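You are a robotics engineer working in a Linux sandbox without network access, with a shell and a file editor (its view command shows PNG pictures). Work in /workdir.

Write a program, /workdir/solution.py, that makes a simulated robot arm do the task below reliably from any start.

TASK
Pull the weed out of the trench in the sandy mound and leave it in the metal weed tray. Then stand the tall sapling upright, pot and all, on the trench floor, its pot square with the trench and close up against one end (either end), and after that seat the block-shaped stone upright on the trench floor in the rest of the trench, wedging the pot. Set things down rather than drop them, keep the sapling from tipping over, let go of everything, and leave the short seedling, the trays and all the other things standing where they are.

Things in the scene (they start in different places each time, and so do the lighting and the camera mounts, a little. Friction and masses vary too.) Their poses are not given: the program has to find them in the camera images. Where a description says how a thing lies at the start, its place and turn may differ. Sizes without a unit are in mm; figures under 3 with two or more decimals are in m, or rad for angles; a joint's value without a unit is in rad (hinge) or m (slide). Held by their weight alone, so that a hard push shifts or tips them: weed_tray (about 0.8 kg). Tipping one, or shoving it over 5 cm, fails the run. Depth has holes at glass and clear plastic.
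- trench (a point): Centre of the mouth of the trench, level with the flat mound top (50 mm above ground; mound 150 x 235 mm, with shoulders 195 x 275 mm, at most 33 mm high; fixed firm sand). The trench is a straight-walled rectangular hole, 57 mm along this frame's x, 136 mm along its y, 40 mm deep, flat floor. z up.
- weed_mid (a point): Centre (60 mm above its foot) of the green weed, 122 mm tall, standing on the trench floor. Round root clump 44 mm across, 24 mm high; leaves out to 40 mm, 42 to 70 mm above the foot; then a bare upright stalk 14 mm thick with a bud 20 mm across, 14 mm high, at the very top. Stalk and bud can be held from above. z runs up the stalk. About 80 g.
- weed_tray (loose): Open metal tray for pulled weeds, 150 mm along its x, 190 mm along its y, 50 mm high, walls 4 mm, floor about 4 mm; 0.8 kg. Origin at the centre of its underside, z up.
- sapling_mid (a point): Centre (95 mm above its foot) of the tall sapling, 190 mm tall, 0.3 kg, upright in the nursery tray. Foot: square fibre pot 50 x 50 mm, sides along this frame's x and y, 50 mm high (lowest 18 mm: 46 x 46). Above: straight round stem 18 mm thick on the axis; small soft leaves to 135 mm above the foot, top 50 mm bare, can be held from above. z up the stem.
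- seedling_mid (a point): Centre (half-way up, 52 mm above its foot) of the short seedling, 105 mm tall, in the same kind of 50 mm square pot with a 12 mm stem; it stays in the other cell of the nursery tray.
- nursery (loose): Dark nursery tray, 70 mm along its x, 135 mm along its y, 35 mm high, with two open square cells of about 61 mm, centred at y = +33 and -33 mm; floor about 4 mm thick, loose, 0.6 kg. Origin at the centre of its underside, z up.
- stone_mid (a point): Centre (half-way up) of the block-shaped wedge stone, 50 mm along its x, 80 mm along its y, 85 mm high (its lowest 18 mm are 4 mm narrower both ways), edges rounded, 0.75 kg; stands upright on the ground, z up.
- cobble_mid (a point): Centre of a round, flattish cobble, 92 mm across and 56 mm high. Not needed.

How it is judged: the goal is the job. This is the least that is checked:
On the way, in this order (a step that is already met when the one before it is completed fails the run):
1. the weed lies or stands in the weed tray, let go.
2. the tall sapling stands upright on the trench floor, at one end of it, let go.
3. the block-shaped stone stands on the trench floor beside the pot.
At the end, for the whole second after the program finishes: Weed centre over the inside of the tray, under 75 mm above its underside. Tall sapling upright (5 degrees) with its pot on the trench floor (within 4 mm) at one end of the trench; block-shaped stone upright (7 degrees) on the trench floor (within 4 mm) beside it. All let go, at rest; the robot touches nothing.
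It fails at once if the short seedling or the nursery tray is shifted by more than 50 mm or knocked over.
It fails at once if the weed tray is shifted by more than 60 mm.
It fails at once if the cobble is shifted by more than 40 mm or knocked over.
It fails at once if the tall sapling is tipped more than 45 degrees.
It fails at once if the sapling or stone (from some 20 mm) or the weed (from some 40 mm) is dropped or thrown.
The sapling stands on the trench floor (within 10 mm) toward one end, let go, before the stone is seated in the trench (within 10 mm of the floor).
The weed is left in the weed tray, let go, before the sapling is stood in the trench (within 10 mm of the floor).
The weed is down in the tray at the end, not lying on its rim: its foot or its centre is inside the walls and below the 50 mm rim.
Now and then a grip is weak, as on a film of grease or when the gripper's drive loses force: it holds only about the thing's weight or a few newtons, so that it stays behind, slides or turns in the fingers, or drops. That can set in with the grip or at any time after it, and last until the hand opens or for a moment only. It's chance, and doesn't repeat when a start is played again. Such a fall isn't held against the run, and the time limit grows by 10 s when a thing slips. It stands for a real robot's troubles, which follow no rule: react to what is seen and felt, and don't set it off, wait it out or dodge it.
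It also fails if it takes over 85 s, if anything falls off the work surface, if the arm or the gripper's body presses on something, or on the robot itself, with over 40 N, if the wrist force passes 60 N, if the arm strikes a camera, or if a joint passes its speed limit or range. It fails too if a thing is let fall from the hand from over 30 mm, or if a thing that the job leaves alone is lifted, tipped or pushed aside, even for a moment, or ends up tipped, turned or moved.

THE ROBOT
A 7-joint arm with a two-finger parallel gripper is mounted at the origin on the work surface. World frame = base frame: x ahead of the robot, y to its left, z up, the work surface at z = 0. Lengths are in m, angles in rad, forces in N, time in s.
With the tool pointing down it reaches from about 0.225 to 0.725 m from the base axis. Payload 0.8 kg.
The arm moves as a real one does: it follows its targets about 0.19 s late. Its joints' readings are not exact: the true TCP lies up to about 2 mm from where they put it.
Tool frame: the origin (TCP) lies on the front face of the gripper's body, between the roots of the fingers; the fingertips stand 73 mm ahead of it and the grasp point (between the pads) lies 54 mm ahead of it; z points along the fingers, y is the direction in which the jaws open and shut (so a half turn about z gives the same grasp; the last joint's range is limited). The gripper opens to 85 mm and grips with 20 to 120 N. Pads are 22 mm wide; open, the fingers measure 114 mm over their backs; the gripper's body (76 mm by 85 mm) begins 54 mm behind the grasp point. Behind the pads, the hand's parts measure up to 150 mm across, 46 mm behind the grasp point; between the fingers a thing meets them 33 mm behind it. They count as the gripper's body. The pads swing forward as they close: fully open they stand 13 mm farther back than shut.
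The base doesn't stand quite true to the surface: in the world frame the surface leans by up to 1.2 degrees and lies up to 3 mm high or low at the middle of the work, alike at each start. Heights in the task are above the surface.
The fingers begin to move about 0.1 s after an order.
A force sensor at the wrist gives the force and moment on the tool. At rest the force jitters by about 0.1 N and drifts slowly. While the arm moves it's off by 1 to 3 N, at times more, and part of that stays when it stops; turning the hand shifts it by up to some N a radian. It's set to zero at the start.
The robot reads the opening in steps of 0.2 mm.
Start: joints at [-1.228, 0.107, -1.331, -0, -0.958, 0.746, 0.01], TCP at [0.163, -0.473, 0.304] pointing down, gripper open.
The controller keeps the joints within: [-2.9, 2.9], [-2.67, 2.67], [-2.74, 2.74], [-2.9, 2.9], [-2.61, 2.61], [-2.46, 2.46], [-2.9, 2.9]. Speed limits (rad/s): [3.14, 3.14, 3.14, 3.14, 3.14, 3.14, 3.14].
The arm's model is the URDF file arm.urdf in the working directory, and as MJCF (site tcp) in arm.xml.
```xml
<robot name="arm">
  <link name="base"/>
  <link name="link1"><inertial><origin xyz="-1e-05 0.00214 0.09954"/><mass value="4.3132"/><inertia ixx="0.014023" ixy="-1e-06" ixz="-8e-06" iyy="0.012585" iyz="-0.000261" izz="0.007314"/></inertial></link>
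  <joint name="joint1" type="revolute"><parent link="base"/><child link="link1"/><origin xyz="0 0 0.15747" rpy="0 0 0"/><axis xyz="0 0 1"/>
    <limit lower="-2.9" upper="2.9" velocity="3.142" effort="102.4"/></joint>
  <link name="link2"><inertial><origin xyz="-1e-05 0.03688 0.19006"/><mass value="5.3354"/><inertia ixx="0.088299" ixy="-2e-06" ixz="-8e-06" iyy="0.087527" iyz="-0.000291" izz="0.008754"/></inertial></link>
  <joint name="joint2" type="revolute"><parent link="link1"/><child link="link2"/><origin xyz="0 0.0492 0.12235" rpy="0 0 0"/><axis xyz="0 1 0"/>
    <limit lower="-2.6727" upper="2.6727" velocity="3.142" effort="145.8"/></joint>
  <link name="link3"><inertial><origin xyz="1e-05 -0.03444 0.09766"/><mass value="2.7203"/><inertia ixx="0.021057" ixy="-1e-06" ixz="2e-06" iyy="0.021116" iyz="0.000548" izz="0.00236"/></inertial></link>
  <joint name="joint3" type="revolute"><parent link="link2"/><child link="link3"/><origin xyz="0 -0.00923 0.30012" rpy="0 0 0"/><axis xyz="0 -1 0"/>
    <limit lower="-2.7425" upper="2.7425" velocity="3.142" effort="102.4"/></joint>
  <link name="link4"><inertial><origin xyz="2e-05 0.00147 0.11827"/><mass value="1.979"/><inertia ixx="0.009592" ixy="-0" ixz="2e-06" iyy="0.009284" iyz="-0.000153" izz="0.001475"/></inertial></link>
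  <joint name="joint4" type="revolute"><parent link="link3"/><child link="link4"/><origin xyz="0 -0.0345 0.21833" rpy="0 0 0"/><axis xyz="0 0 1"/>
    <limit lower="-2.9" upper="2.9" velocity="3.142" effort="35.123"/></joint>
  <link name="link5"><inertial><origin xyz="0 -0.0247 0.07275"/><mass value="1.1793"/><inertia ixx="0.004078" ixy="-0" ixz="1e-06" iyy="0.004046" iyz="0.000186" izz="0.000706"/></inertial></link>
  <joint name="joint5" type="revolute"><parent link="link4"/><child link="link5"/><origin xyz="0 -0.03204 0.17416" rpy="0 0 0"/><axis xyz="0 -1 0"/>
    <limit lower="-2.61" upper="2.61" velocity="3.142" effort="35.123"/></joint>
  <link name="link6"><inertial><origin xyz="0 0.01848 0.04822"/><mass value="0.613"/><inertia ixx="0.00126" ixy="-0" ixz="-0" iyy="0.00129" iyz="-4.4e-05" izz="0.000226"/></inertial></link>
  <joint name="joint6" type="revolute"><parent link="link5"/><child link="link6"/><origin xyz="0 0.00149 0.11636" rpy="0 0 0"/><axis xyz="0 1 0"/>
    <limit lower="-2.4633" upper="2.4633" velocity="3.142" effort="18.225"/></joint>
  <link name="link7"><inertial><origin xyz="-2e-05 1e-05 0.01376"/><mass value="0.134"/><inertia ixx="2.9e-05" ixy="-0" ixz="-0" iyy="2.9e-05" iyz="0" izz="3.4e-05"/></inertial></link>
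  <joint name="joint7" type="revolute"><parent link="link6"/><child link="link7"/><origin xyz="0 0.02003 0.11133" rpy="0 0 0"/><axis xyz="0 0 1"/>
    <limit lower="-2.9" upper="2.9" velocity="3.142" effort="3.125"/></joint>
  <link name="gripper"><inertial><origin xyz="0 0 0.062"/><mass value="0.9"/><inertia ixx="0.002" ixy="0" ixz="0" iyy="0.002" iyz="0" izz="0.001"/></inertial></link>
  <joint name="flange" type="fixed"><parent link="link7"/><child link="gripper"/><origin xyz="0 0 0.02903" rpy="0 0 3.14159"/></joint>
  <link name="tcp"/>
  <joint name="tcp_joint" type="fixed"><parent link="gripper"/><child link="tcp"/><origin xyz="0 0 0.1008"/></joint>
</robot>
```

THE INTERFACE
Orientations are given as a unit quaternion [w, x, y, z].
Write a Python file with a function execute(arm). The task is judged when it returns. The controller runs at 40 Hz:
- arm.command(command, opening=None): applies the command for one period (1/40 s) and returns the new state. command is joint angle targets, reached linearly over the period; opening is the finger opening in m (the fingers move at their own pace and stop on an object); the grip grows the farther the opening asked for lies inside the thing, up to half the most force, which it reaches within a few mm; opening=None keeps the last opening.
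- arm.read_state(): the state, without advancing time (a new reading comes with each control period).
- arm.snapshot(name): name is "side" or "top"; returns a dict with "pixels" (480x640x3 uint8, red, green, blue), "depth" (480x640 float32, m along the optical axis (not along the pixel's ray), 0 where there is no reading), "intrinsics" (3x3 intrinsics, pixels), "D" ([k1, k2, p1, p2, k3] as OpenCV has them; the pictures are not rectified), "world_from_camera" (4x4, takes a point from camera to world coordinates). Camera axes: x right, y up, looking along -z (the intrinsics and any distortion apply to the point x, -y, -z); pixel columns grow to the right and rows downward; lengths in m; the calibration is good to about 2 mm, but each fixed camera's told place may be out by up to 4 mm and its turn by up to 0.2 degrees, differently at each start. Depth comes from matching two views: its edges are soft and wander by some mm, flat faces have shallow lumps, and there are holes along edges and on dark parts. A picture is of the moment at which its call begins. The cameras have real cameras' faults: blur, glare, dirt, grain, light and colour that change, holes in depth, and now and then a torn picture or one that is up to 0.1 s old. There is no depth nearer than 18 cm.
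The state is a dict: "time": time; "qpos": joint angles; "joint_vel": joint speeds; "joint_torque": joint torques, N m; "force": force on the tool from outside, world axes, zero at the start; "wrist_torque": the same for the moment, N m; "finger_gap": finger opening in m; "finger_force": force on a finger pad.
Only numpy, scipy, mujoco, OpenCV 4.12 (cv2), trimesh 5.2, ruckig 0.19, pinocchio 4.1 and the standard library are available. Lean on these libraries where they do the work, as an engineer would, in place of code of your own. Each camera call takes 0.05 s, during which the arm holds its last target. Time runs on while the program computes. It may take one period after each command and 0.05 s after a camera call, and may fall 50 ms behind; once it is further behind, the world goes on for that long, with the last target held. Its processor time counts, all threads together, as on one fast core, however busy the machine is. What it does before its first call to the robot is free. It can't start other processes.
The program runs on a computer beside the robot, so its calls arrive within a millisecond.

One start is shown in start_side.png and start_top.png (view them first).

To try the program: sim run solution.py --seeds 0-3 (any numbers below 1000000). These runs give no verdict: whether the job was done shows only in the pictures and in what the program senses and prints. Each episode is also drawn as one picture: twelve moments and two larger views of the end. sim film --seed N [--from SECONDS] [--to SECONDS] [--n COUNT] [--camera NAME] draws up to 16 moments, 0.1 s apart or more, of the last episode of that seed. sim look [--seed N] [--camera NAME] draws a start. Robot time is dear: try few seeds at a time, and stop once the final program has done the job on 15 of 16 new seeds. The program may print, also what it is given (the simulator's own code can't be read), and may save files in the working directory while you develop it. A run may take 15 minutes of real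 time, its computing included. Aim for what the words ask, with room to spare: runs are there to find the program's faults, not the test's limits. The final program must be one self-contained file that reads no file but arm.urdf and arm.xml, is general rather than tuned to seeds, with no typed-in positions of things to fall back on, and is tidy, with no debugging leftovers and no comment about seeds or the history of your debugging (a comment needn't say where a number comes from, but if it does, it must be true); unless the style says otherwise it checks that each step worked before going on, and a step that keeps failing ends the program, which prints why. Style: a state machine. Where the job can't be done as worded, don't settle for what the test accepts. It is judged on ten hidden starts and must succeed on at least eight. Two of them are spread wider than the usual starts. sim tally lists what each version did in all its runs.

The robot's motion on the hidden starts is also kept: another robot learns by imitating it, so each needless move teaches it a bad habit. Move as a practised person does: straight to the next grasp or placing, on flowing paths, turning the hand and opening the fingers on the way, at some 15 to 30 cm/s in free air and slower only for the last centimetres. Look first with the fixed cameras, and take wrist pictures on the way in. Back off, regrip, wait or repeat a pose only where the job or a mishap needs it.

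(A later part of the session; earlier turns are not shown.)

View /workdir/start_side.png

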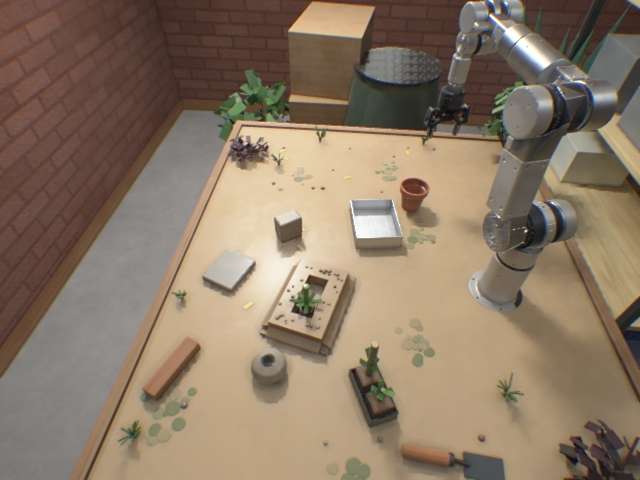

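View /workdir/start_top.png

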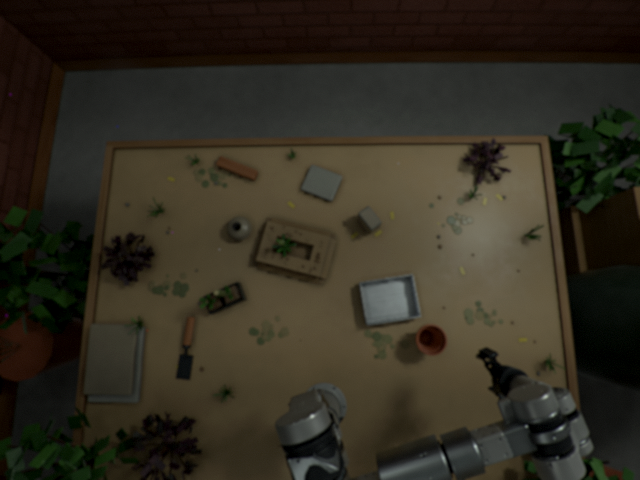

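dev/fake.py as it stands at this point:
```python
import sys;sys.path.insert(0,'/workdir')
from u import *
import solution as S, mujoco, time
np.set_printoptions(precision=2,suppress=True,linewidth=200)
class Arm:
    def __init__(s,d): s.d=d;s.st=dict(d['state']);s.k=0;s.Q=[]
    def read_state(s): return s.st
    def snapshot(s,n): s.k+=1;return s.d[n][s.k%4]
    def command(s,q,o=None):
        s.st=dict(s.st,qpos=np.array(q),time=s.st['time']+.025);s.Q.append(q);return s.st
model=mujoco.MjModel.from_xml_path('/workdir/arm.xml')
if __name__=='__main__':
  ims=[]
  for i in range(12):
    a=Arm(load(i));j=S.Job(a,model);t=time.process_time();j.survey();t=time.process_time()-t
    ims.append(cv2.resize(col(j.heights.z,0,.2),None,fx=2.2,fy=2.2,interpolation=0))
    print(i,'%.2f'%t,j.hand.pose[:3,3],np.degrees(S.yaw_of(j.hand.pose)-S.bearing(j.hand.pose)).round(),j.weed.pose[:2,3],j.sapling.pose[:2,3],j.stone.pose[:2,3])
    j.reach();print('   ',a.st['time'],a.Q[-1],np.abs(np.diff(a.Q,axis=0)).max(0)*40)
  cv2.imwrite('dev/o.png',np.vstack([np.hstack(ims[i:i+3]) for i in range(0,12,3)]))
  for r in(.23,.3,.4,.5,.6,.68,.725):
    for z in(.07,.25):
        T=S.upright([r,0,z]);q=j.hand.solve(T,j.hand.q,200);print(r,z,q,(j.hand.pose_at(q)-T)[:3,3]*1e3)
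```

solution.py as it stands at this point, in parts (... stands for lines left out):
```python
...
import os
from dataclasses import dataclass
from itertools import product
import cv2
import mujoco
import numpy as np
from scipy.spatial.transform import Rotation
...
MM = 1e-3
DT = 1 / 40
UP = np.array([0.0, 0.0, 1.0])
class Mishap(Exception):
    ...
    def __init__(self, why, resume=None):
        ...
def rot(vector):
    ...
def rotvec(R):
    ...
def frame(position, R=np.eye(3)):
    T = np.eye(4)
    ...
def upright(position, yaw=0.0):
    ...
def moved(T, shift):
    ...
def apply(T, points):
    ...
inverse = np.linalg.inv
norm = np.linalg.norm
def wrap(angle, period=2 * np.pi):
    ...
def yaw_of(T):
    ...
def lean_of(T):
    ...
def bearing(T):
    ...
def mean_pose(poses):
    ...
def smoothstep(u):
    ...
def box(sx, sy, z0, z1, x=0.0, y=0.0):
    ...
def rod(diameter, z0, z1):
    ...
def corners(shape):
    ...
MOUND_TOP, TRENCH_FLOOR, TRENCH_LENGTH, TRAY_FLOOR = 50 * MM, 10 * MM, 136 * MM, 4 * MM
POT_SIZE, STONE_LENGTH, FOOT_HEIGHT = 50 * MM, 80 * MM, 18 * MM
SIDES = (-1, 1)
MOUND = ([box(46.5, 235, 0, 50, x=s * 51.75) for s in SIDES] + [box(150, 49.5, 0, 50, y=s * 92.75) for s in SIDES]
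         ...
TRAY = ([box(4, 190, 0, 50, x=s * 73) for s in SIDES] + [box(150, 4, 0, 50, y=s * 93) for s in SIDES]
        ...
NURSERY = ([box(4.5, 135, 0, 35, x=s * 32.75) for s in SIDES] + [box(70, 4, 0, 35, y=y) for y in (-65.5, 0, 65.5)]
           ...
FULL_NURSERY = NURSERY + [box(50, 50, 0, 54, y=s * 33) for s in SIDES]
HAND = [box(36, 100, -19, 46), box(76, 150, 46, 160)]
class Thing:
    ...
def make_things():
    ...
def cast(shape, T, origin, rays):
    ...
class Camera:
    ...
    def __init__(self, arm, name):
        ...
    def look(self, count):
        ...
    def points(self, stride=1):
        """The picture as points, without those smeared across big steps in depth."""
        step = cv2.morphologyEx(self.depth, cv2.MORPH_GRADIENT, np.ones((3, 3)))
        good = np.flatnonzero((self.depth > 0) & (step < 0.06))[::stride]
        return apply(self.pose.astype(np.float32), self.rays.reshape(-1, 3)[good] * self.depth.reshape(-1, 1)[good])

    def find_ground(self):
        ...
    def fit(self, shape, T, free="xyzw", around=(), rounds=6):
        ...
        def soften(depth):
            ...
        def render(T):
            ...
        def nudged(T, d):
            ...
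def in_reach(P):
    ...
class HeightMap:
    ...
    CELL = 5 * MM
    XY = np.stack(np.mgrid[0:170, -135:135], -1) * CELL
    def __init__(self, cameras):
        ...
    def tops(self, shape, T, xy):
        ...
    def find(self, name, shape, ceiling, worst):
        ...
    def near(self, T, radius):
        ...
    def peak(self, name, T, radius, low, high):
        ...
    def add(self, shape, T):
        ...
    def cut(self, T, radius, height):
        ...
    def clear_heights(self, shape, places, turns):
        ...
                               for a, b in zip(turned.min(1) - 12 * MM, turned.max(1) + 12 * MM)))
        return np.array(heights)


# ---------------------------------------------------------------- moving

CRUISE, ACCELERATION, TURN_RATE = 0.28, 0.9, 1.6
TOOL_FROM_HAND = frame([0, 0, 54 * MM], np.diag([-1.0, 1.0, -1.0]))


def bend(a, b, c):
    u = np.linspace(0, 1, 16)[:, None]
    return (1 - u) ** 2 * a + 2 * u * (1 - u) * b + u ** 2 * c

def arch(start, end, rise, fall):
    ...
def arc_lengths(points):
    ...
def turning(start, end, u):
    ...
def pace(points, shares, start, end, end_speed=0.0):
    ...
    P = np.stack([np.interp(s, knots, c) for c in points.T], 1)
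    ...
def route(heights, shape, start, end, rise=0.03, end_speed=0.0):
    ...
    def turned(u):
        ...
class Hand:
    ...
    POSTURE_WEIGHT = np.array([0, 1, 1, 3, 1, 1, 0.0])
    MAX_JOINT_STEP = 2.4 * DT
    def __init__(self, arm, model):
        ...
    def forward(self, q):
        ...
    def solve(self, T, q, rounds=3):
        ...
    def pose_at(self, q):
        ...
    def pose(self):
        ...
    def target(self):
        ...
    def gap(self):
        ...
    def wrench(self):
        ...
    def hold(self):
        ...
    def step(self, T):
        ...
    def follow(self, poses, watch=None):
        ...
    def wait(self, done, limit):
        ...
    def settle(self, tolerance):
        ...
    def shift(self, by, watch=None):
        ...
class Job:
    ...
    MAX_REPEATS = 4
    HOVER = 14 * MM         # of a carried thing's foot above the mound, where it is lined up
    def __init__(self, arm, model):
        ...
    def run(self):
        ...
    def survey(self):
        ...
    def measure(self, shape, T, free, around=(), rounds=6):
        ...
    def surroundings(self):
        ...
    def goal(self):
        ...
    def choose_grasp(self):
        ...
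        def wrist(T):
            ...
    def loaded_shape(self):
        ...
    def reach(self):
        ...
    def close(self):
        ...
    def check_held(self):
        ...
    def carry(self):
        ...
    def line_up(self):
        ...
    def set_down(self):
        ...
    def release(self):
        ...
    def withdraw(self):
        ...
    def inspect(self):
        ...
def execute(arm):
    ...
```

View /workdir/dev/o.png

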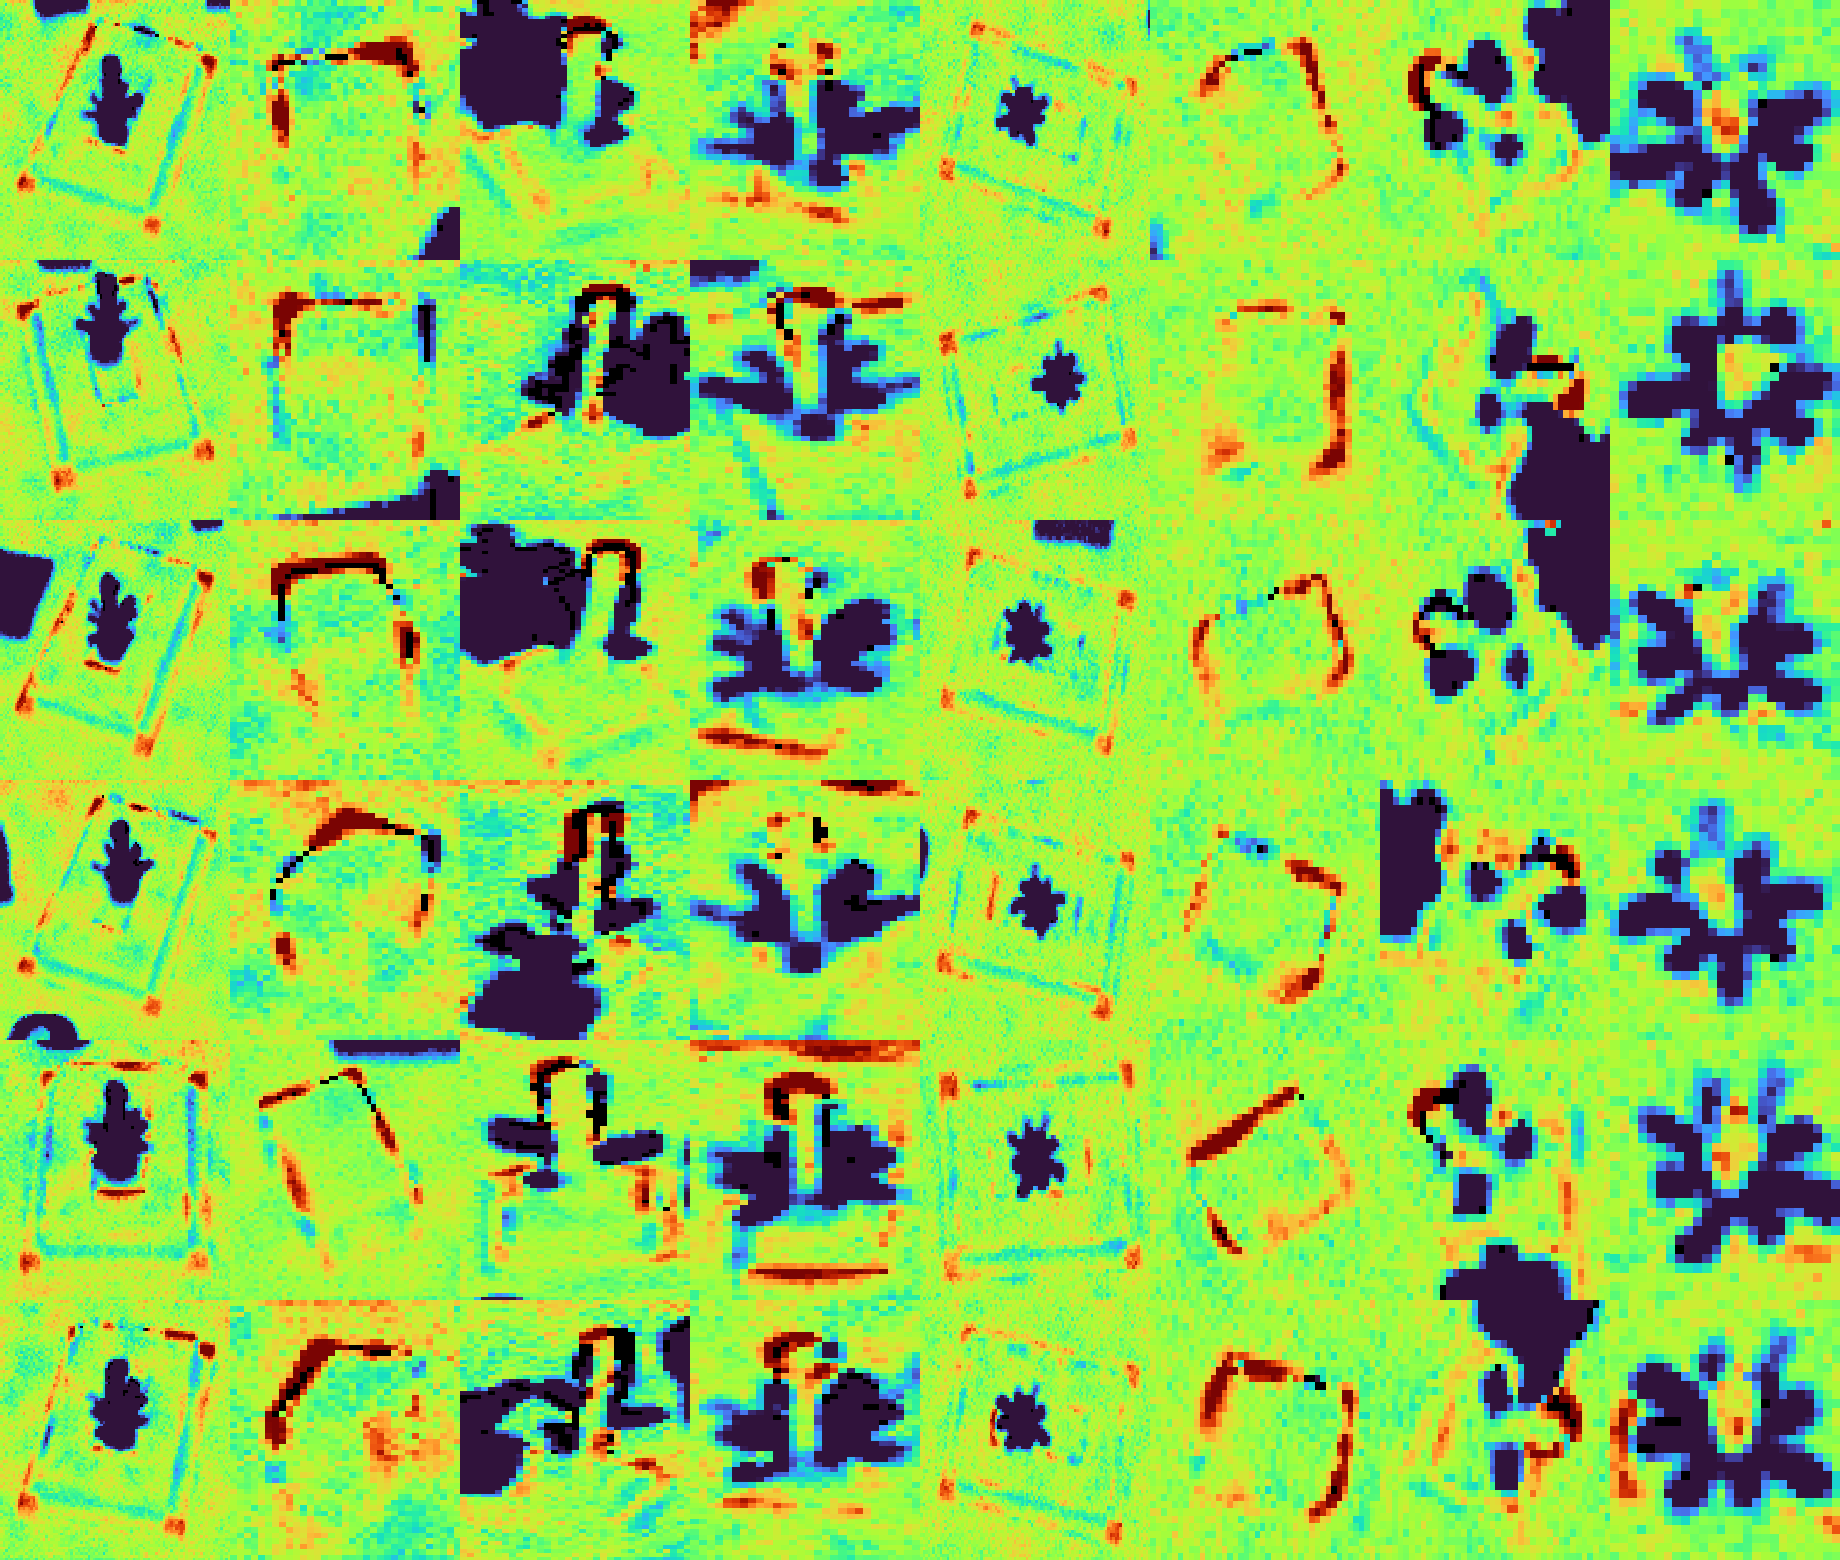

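```bash
cd /workdir; python - <<'E'
s=open('solution.py').read()
s=s.replace("np.diag([-1.0, 1.0, -1.0])","np.diag([1.0, -1.0, -1.0])")
s=s.replace('''        step = cv2.morphologyEx(self.depth, cv2.MORPH_GRADIENT, np.ones((3, 3)))
        good = np.flatnonzero((self.depth > 0) & (step < 0.06))[::stride]
''','''        nearest = cv2.erode(np.where(self.depth > 0, self.depth, np.float32(9)), np.ones((3, 3)))
        good = np.flatnonzero((self.depth > 0) & (self.depth - nearest < 0.018))[::stride]
''')
open('solution.py','w').write(s)
E
OMP_NUM_THREADS=1 OPENBLAS_NUM_THREADS=1 python dev/fake.py
```

View /workdir/dev/o.png

```text
0 0.51 [ 0.16 -0.47  0.24] 0.0 [ 0.55 -0.07] [0.46 0.32] [ 0.65 -0.3 ]
    2.874999999999994 [-0.11  0.36 -1.35 -0.   -0.81  0.63 -0.11] [0.63 0.5  0.41 0.01 0.22 0.31 0.43]
Traceback (most recent call last):
  File "/workdir/dev/fake.py", line 15, in <module>
    a=Arm(load(i));j=S.Job(a,model);t=time.process_time();j.survey();t=time.process_time()-t
                                                          ~~~~~~~~^^
  File "/workdir/solution.py", line 540, in survey
    place = heights.peak("sapling", self.nursery, 0.06, 0.15, 0.21)
  File "/workdir/solution.py", line 300, in peak
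    raise Mishap(f"cannot find the {name}", "survey")
solution.Mishap: cannot find the sapling
```

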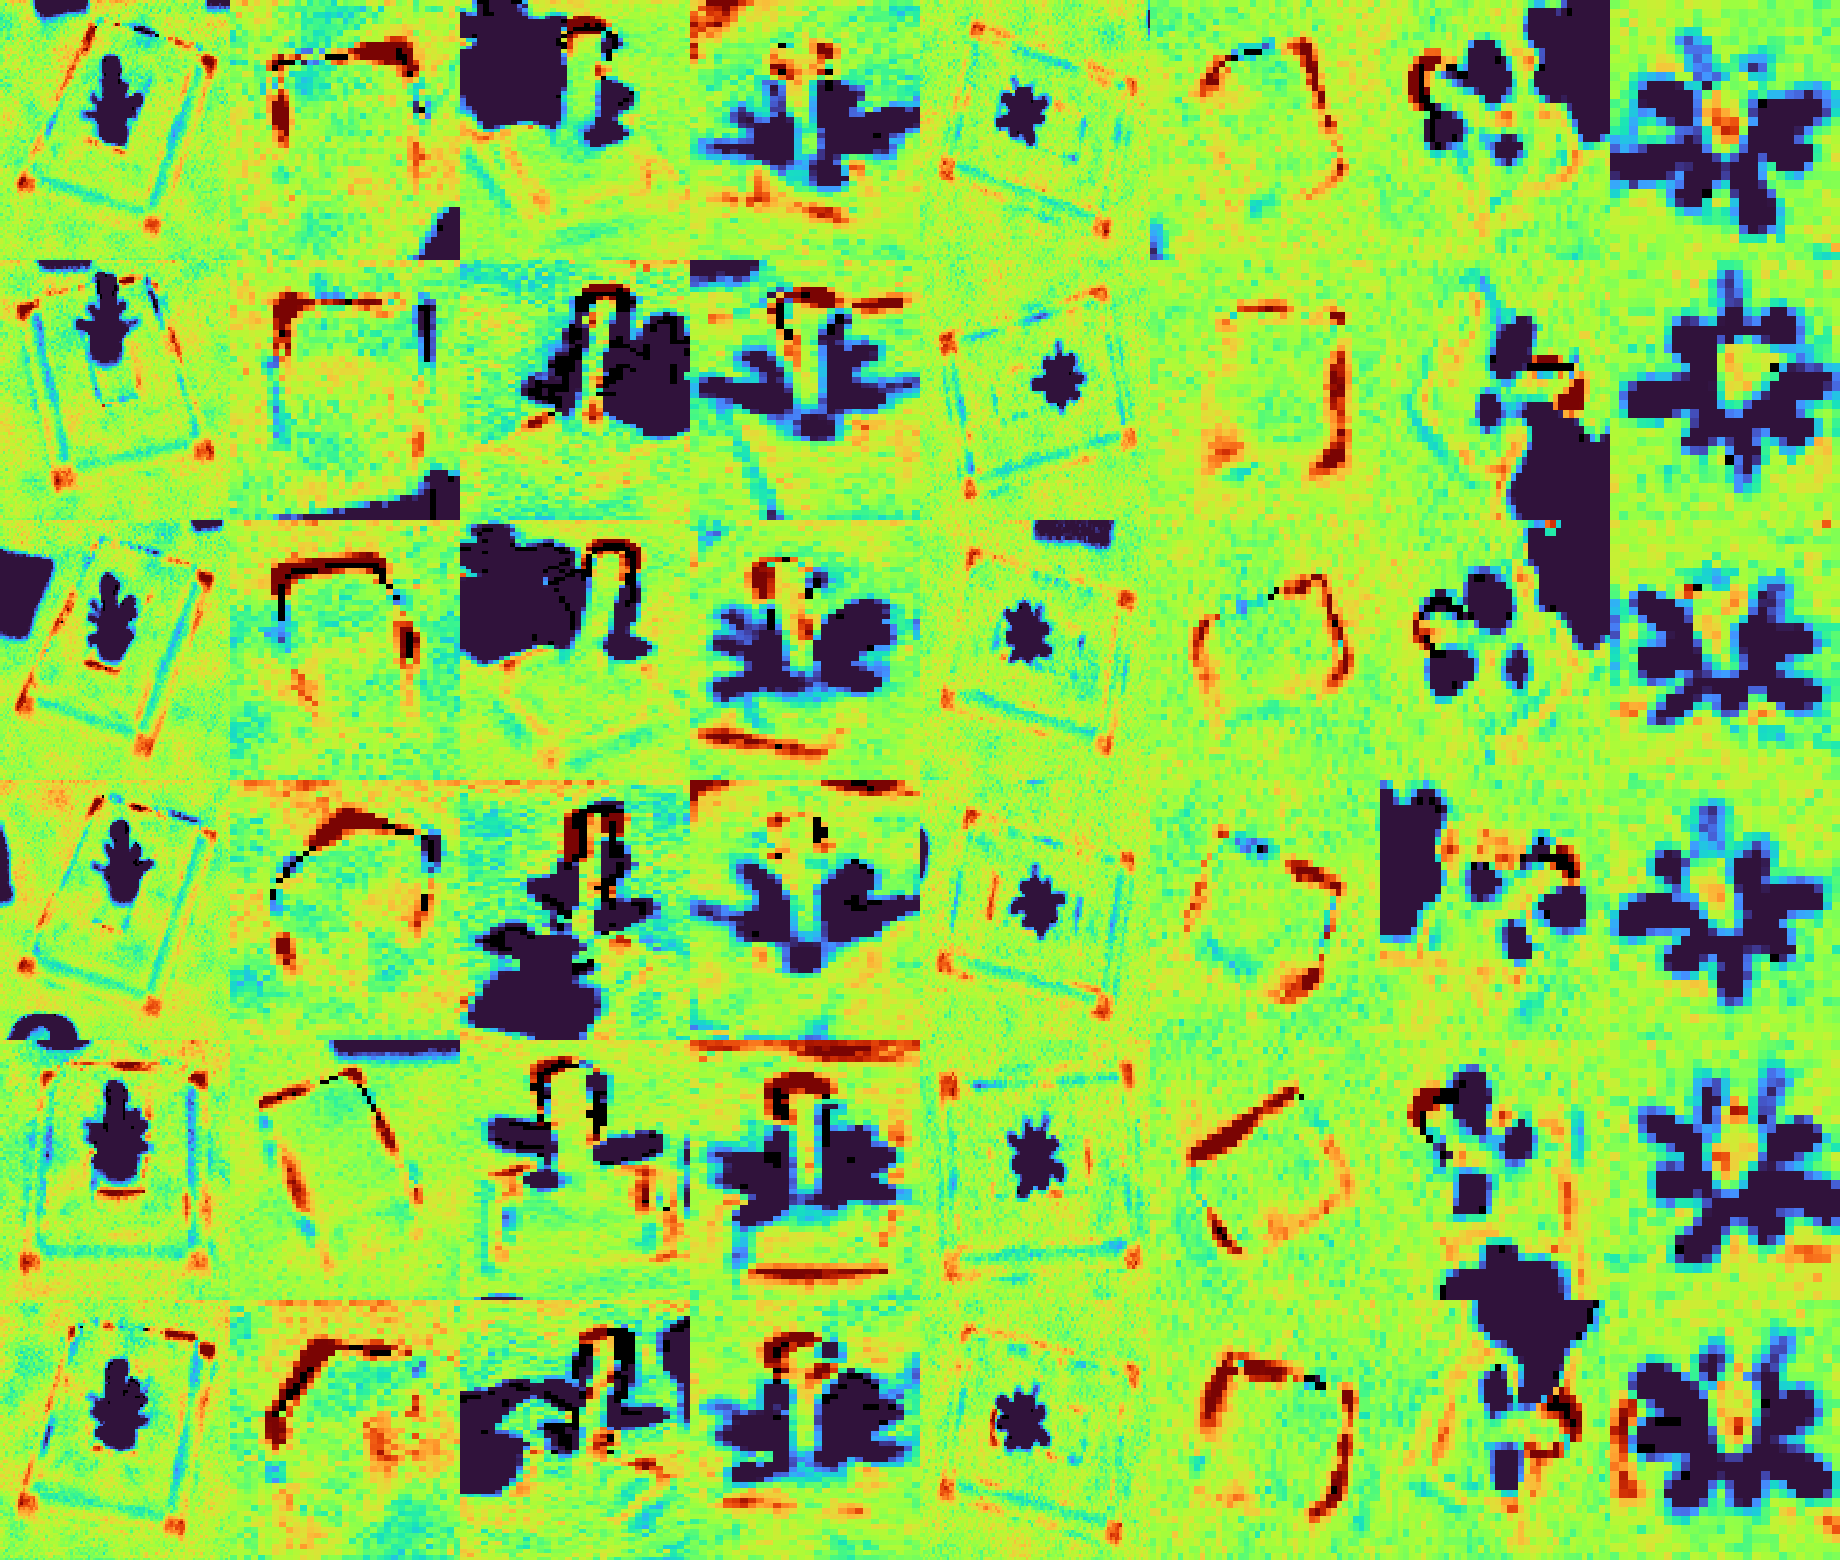

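```bash
cd /workdir; sed -i 's/t=time.process_time();j.survey();t=time.process_time()-t/t=time.process_time()\n    try: j.survey();ok=1\n    except S.Mishap as e: print(e,j.nursery[:2,3]);ok=0\n    t=time.process_time()-t/; s/^    print(i,/    if not ok: continue\n    print(i,/' dev/fake.py; OMP_NUM_THREADS=1 OPENBLAS_NUM_THREADS=1 python dev/fake.py
```

View /workdir/dev/o.png

```text
0 0.52 [ 0.16 -0.47  0.24] 0.0 [ 0.55 -0.07] [0.46 0.32] [ 0.65 -0.3 ]
    2.874999999999994 [-0.11  0.36 -1.35 -0.   -0.81  0.63 -0.11] [0.63 0.5  0.41 0.01 0.22 0.31 0.43]
cannot find the sapling [ 0.44 -0.02]
2 0.54 [ 0.16 -0.47  0.23] 0.0 [0.68 0.03] [0.39 0.28] [ 0.58 -0.23]
    3.4499999999999917 [ 0.05  0.75 -0.85 -0.   -0.66  0.89  0.05] [0.62 0.71 0.78 0.   0.37 0.43 0.3 ]
3 0.54 [ 0.16 -0.47  0.24] 0.0 [0.6  0.07] [ 0.43 -0.35] [ 0.61 -0.29]
    3.374999999999992 [ 0.12  0.52 -1.17  0.   -0.76  0.71  0.12] [0.65 0.61 0.59 0.   0.26 0.31 0.36]
4 0.51 [ 0.16 -0.47  0.23] 0.0 [ 0.58 -0.08] [0.55 0.23] [0.57 0.36]
    2.9249999999999936 [-0.12  0.46 -1.23 -0.01 -0.78  0.69 -0.12] [0.62 0.53 0.49 0.01 0.23 0.31 0.39]
5 0.54 [ 0.16 -0.47  0.24] 0.0 [ 0.54 -0.03] [ 0.35 -0.32] [ 0.62 -0.35]
    2.9999999999999933 [-0.05  0.32 -1.4  -0.   -0.83  0.61 -0.05] [0.64 0.49 0.37 0.01 0.22 0.31 0.43]
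6 0.52 [ 0.16 -0.47  0.24] 0.0 [ 0.5  -0.05] [0.41 0.37] [ 0.64 -0.27]
    2.799999999999994 [-0.08  0.19 -1.54 -0.   -0.87  0.56 -0.08] [0.67 0.44 0.39 0.01 0.21 0.31 0.5 ]
7 0.54 [ 0.16 -0.47  0.24] 0.0 [0.56 0.12] [0.4  0.37] [ 0.58 -0.29]
    3.424999999999992 [ 0.22  0.42 -1.29  0.   -0.79  0.65  0.22] [0.7  0.6  0.55 0.01 0.25 0.31 0.38]
8 0.52 [ 0.16 -0.47  0.24] 0.0 [0.51 0.02] [0.39 0.33] [ 0.56 -0.3 ]
    3.049999999999993 [ 0.05  0.22 -1.51 -0.   -0.86  0.57  0.05] [0.69 0.49 0.42 0.01 0.22 0.31 0.47]
cannot find the sapling [0.64 0.13]
10 0.53 [ 0.16 -0.47  0.24] 0.0 [ 0.58 -0.01] [ 0.32 -0.35] [ 0.6  -0.32]
    3.124999999999993 [-0.01  0.44 -1.25 -0.   -0.79  0.67 -0.01] [0.63 0.55 0.49 0.01 0.24 0.31 0.39]
11 0.52 [ 0.16 -0.47  0.24] 0.0 [0.64 0.06] [0.4  0.19] [0.56 0.32]
    3.424999999999992 [ 0.11  0.62 -1.04  0.   -0.72  0.77  0.11] [0.64 0.64 0.66 0.   0.29 0.32 0.33]
0.23 0.07 [ 0.02 -0.66 -2.33 -0.   -1.23  0.26  0.02] [0. 0. 0.]
0.23 0.25 [ 0.02 -0.7  -1.92 -0.   -1.35  0.58  0.02] [0. 0. 0.]
0.3 0.07 [ 0.02 -0.39 -2.17 -0.   -1.05  0.32  0.02] [0. 0. 0.]
0.3 0.25 [ 0.02 -0.48 -1.8  -0.   -1.22  0.61  0.02] [0. 0. 0.]
0.4 0.07 [ 0.01 -0.05 -1.9  -0.   -0.91  0.4   0.01] [0. 0. 0.]
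0.4 0.25 [ 0.01 -0.17 -1.59 -0.   -1.07  0.67  0.01] [0. 0. 0.]
0.5 0.07 [ 0.01  0.25 -1.6  -0.   -0.82  0.49  0.01] [0. 0. 0.]
0.5 0.25 [ 0.01  0.13 -1.31 -0.   -0.95  0.76  0.01] [-0.  0. -0.]
0.6 0.07 [ 0.01  0.54 -1.24 -0.   -0.74  0.63  0.01] [-0. -0.  0.]
0.6 0.25 [ 0.01  0.44 -0.97 -0.   -0.82  0.92  0.01] [-0. -0. -0.]
0.68 0.07 [ 0.01  0.79 -0.91 -0.   -0.65  0.81  0.01] [-0. -0.  0.]
0.68 0.25 [ 0.01  0.72 -0.63 -0.   -0.65  1.15  0.01] [-0. -0. -0.]
0.725 0.07 [ 0.01  0.95 -0.69 -0.   -0.56  0.95  0.01] [-0. -0. -0.]
0.725 0.25 [ 0.01  0.93 -0.38 -0.   -0.47  1.38  0.01] [-0.01 -0.   -0.  ]
```

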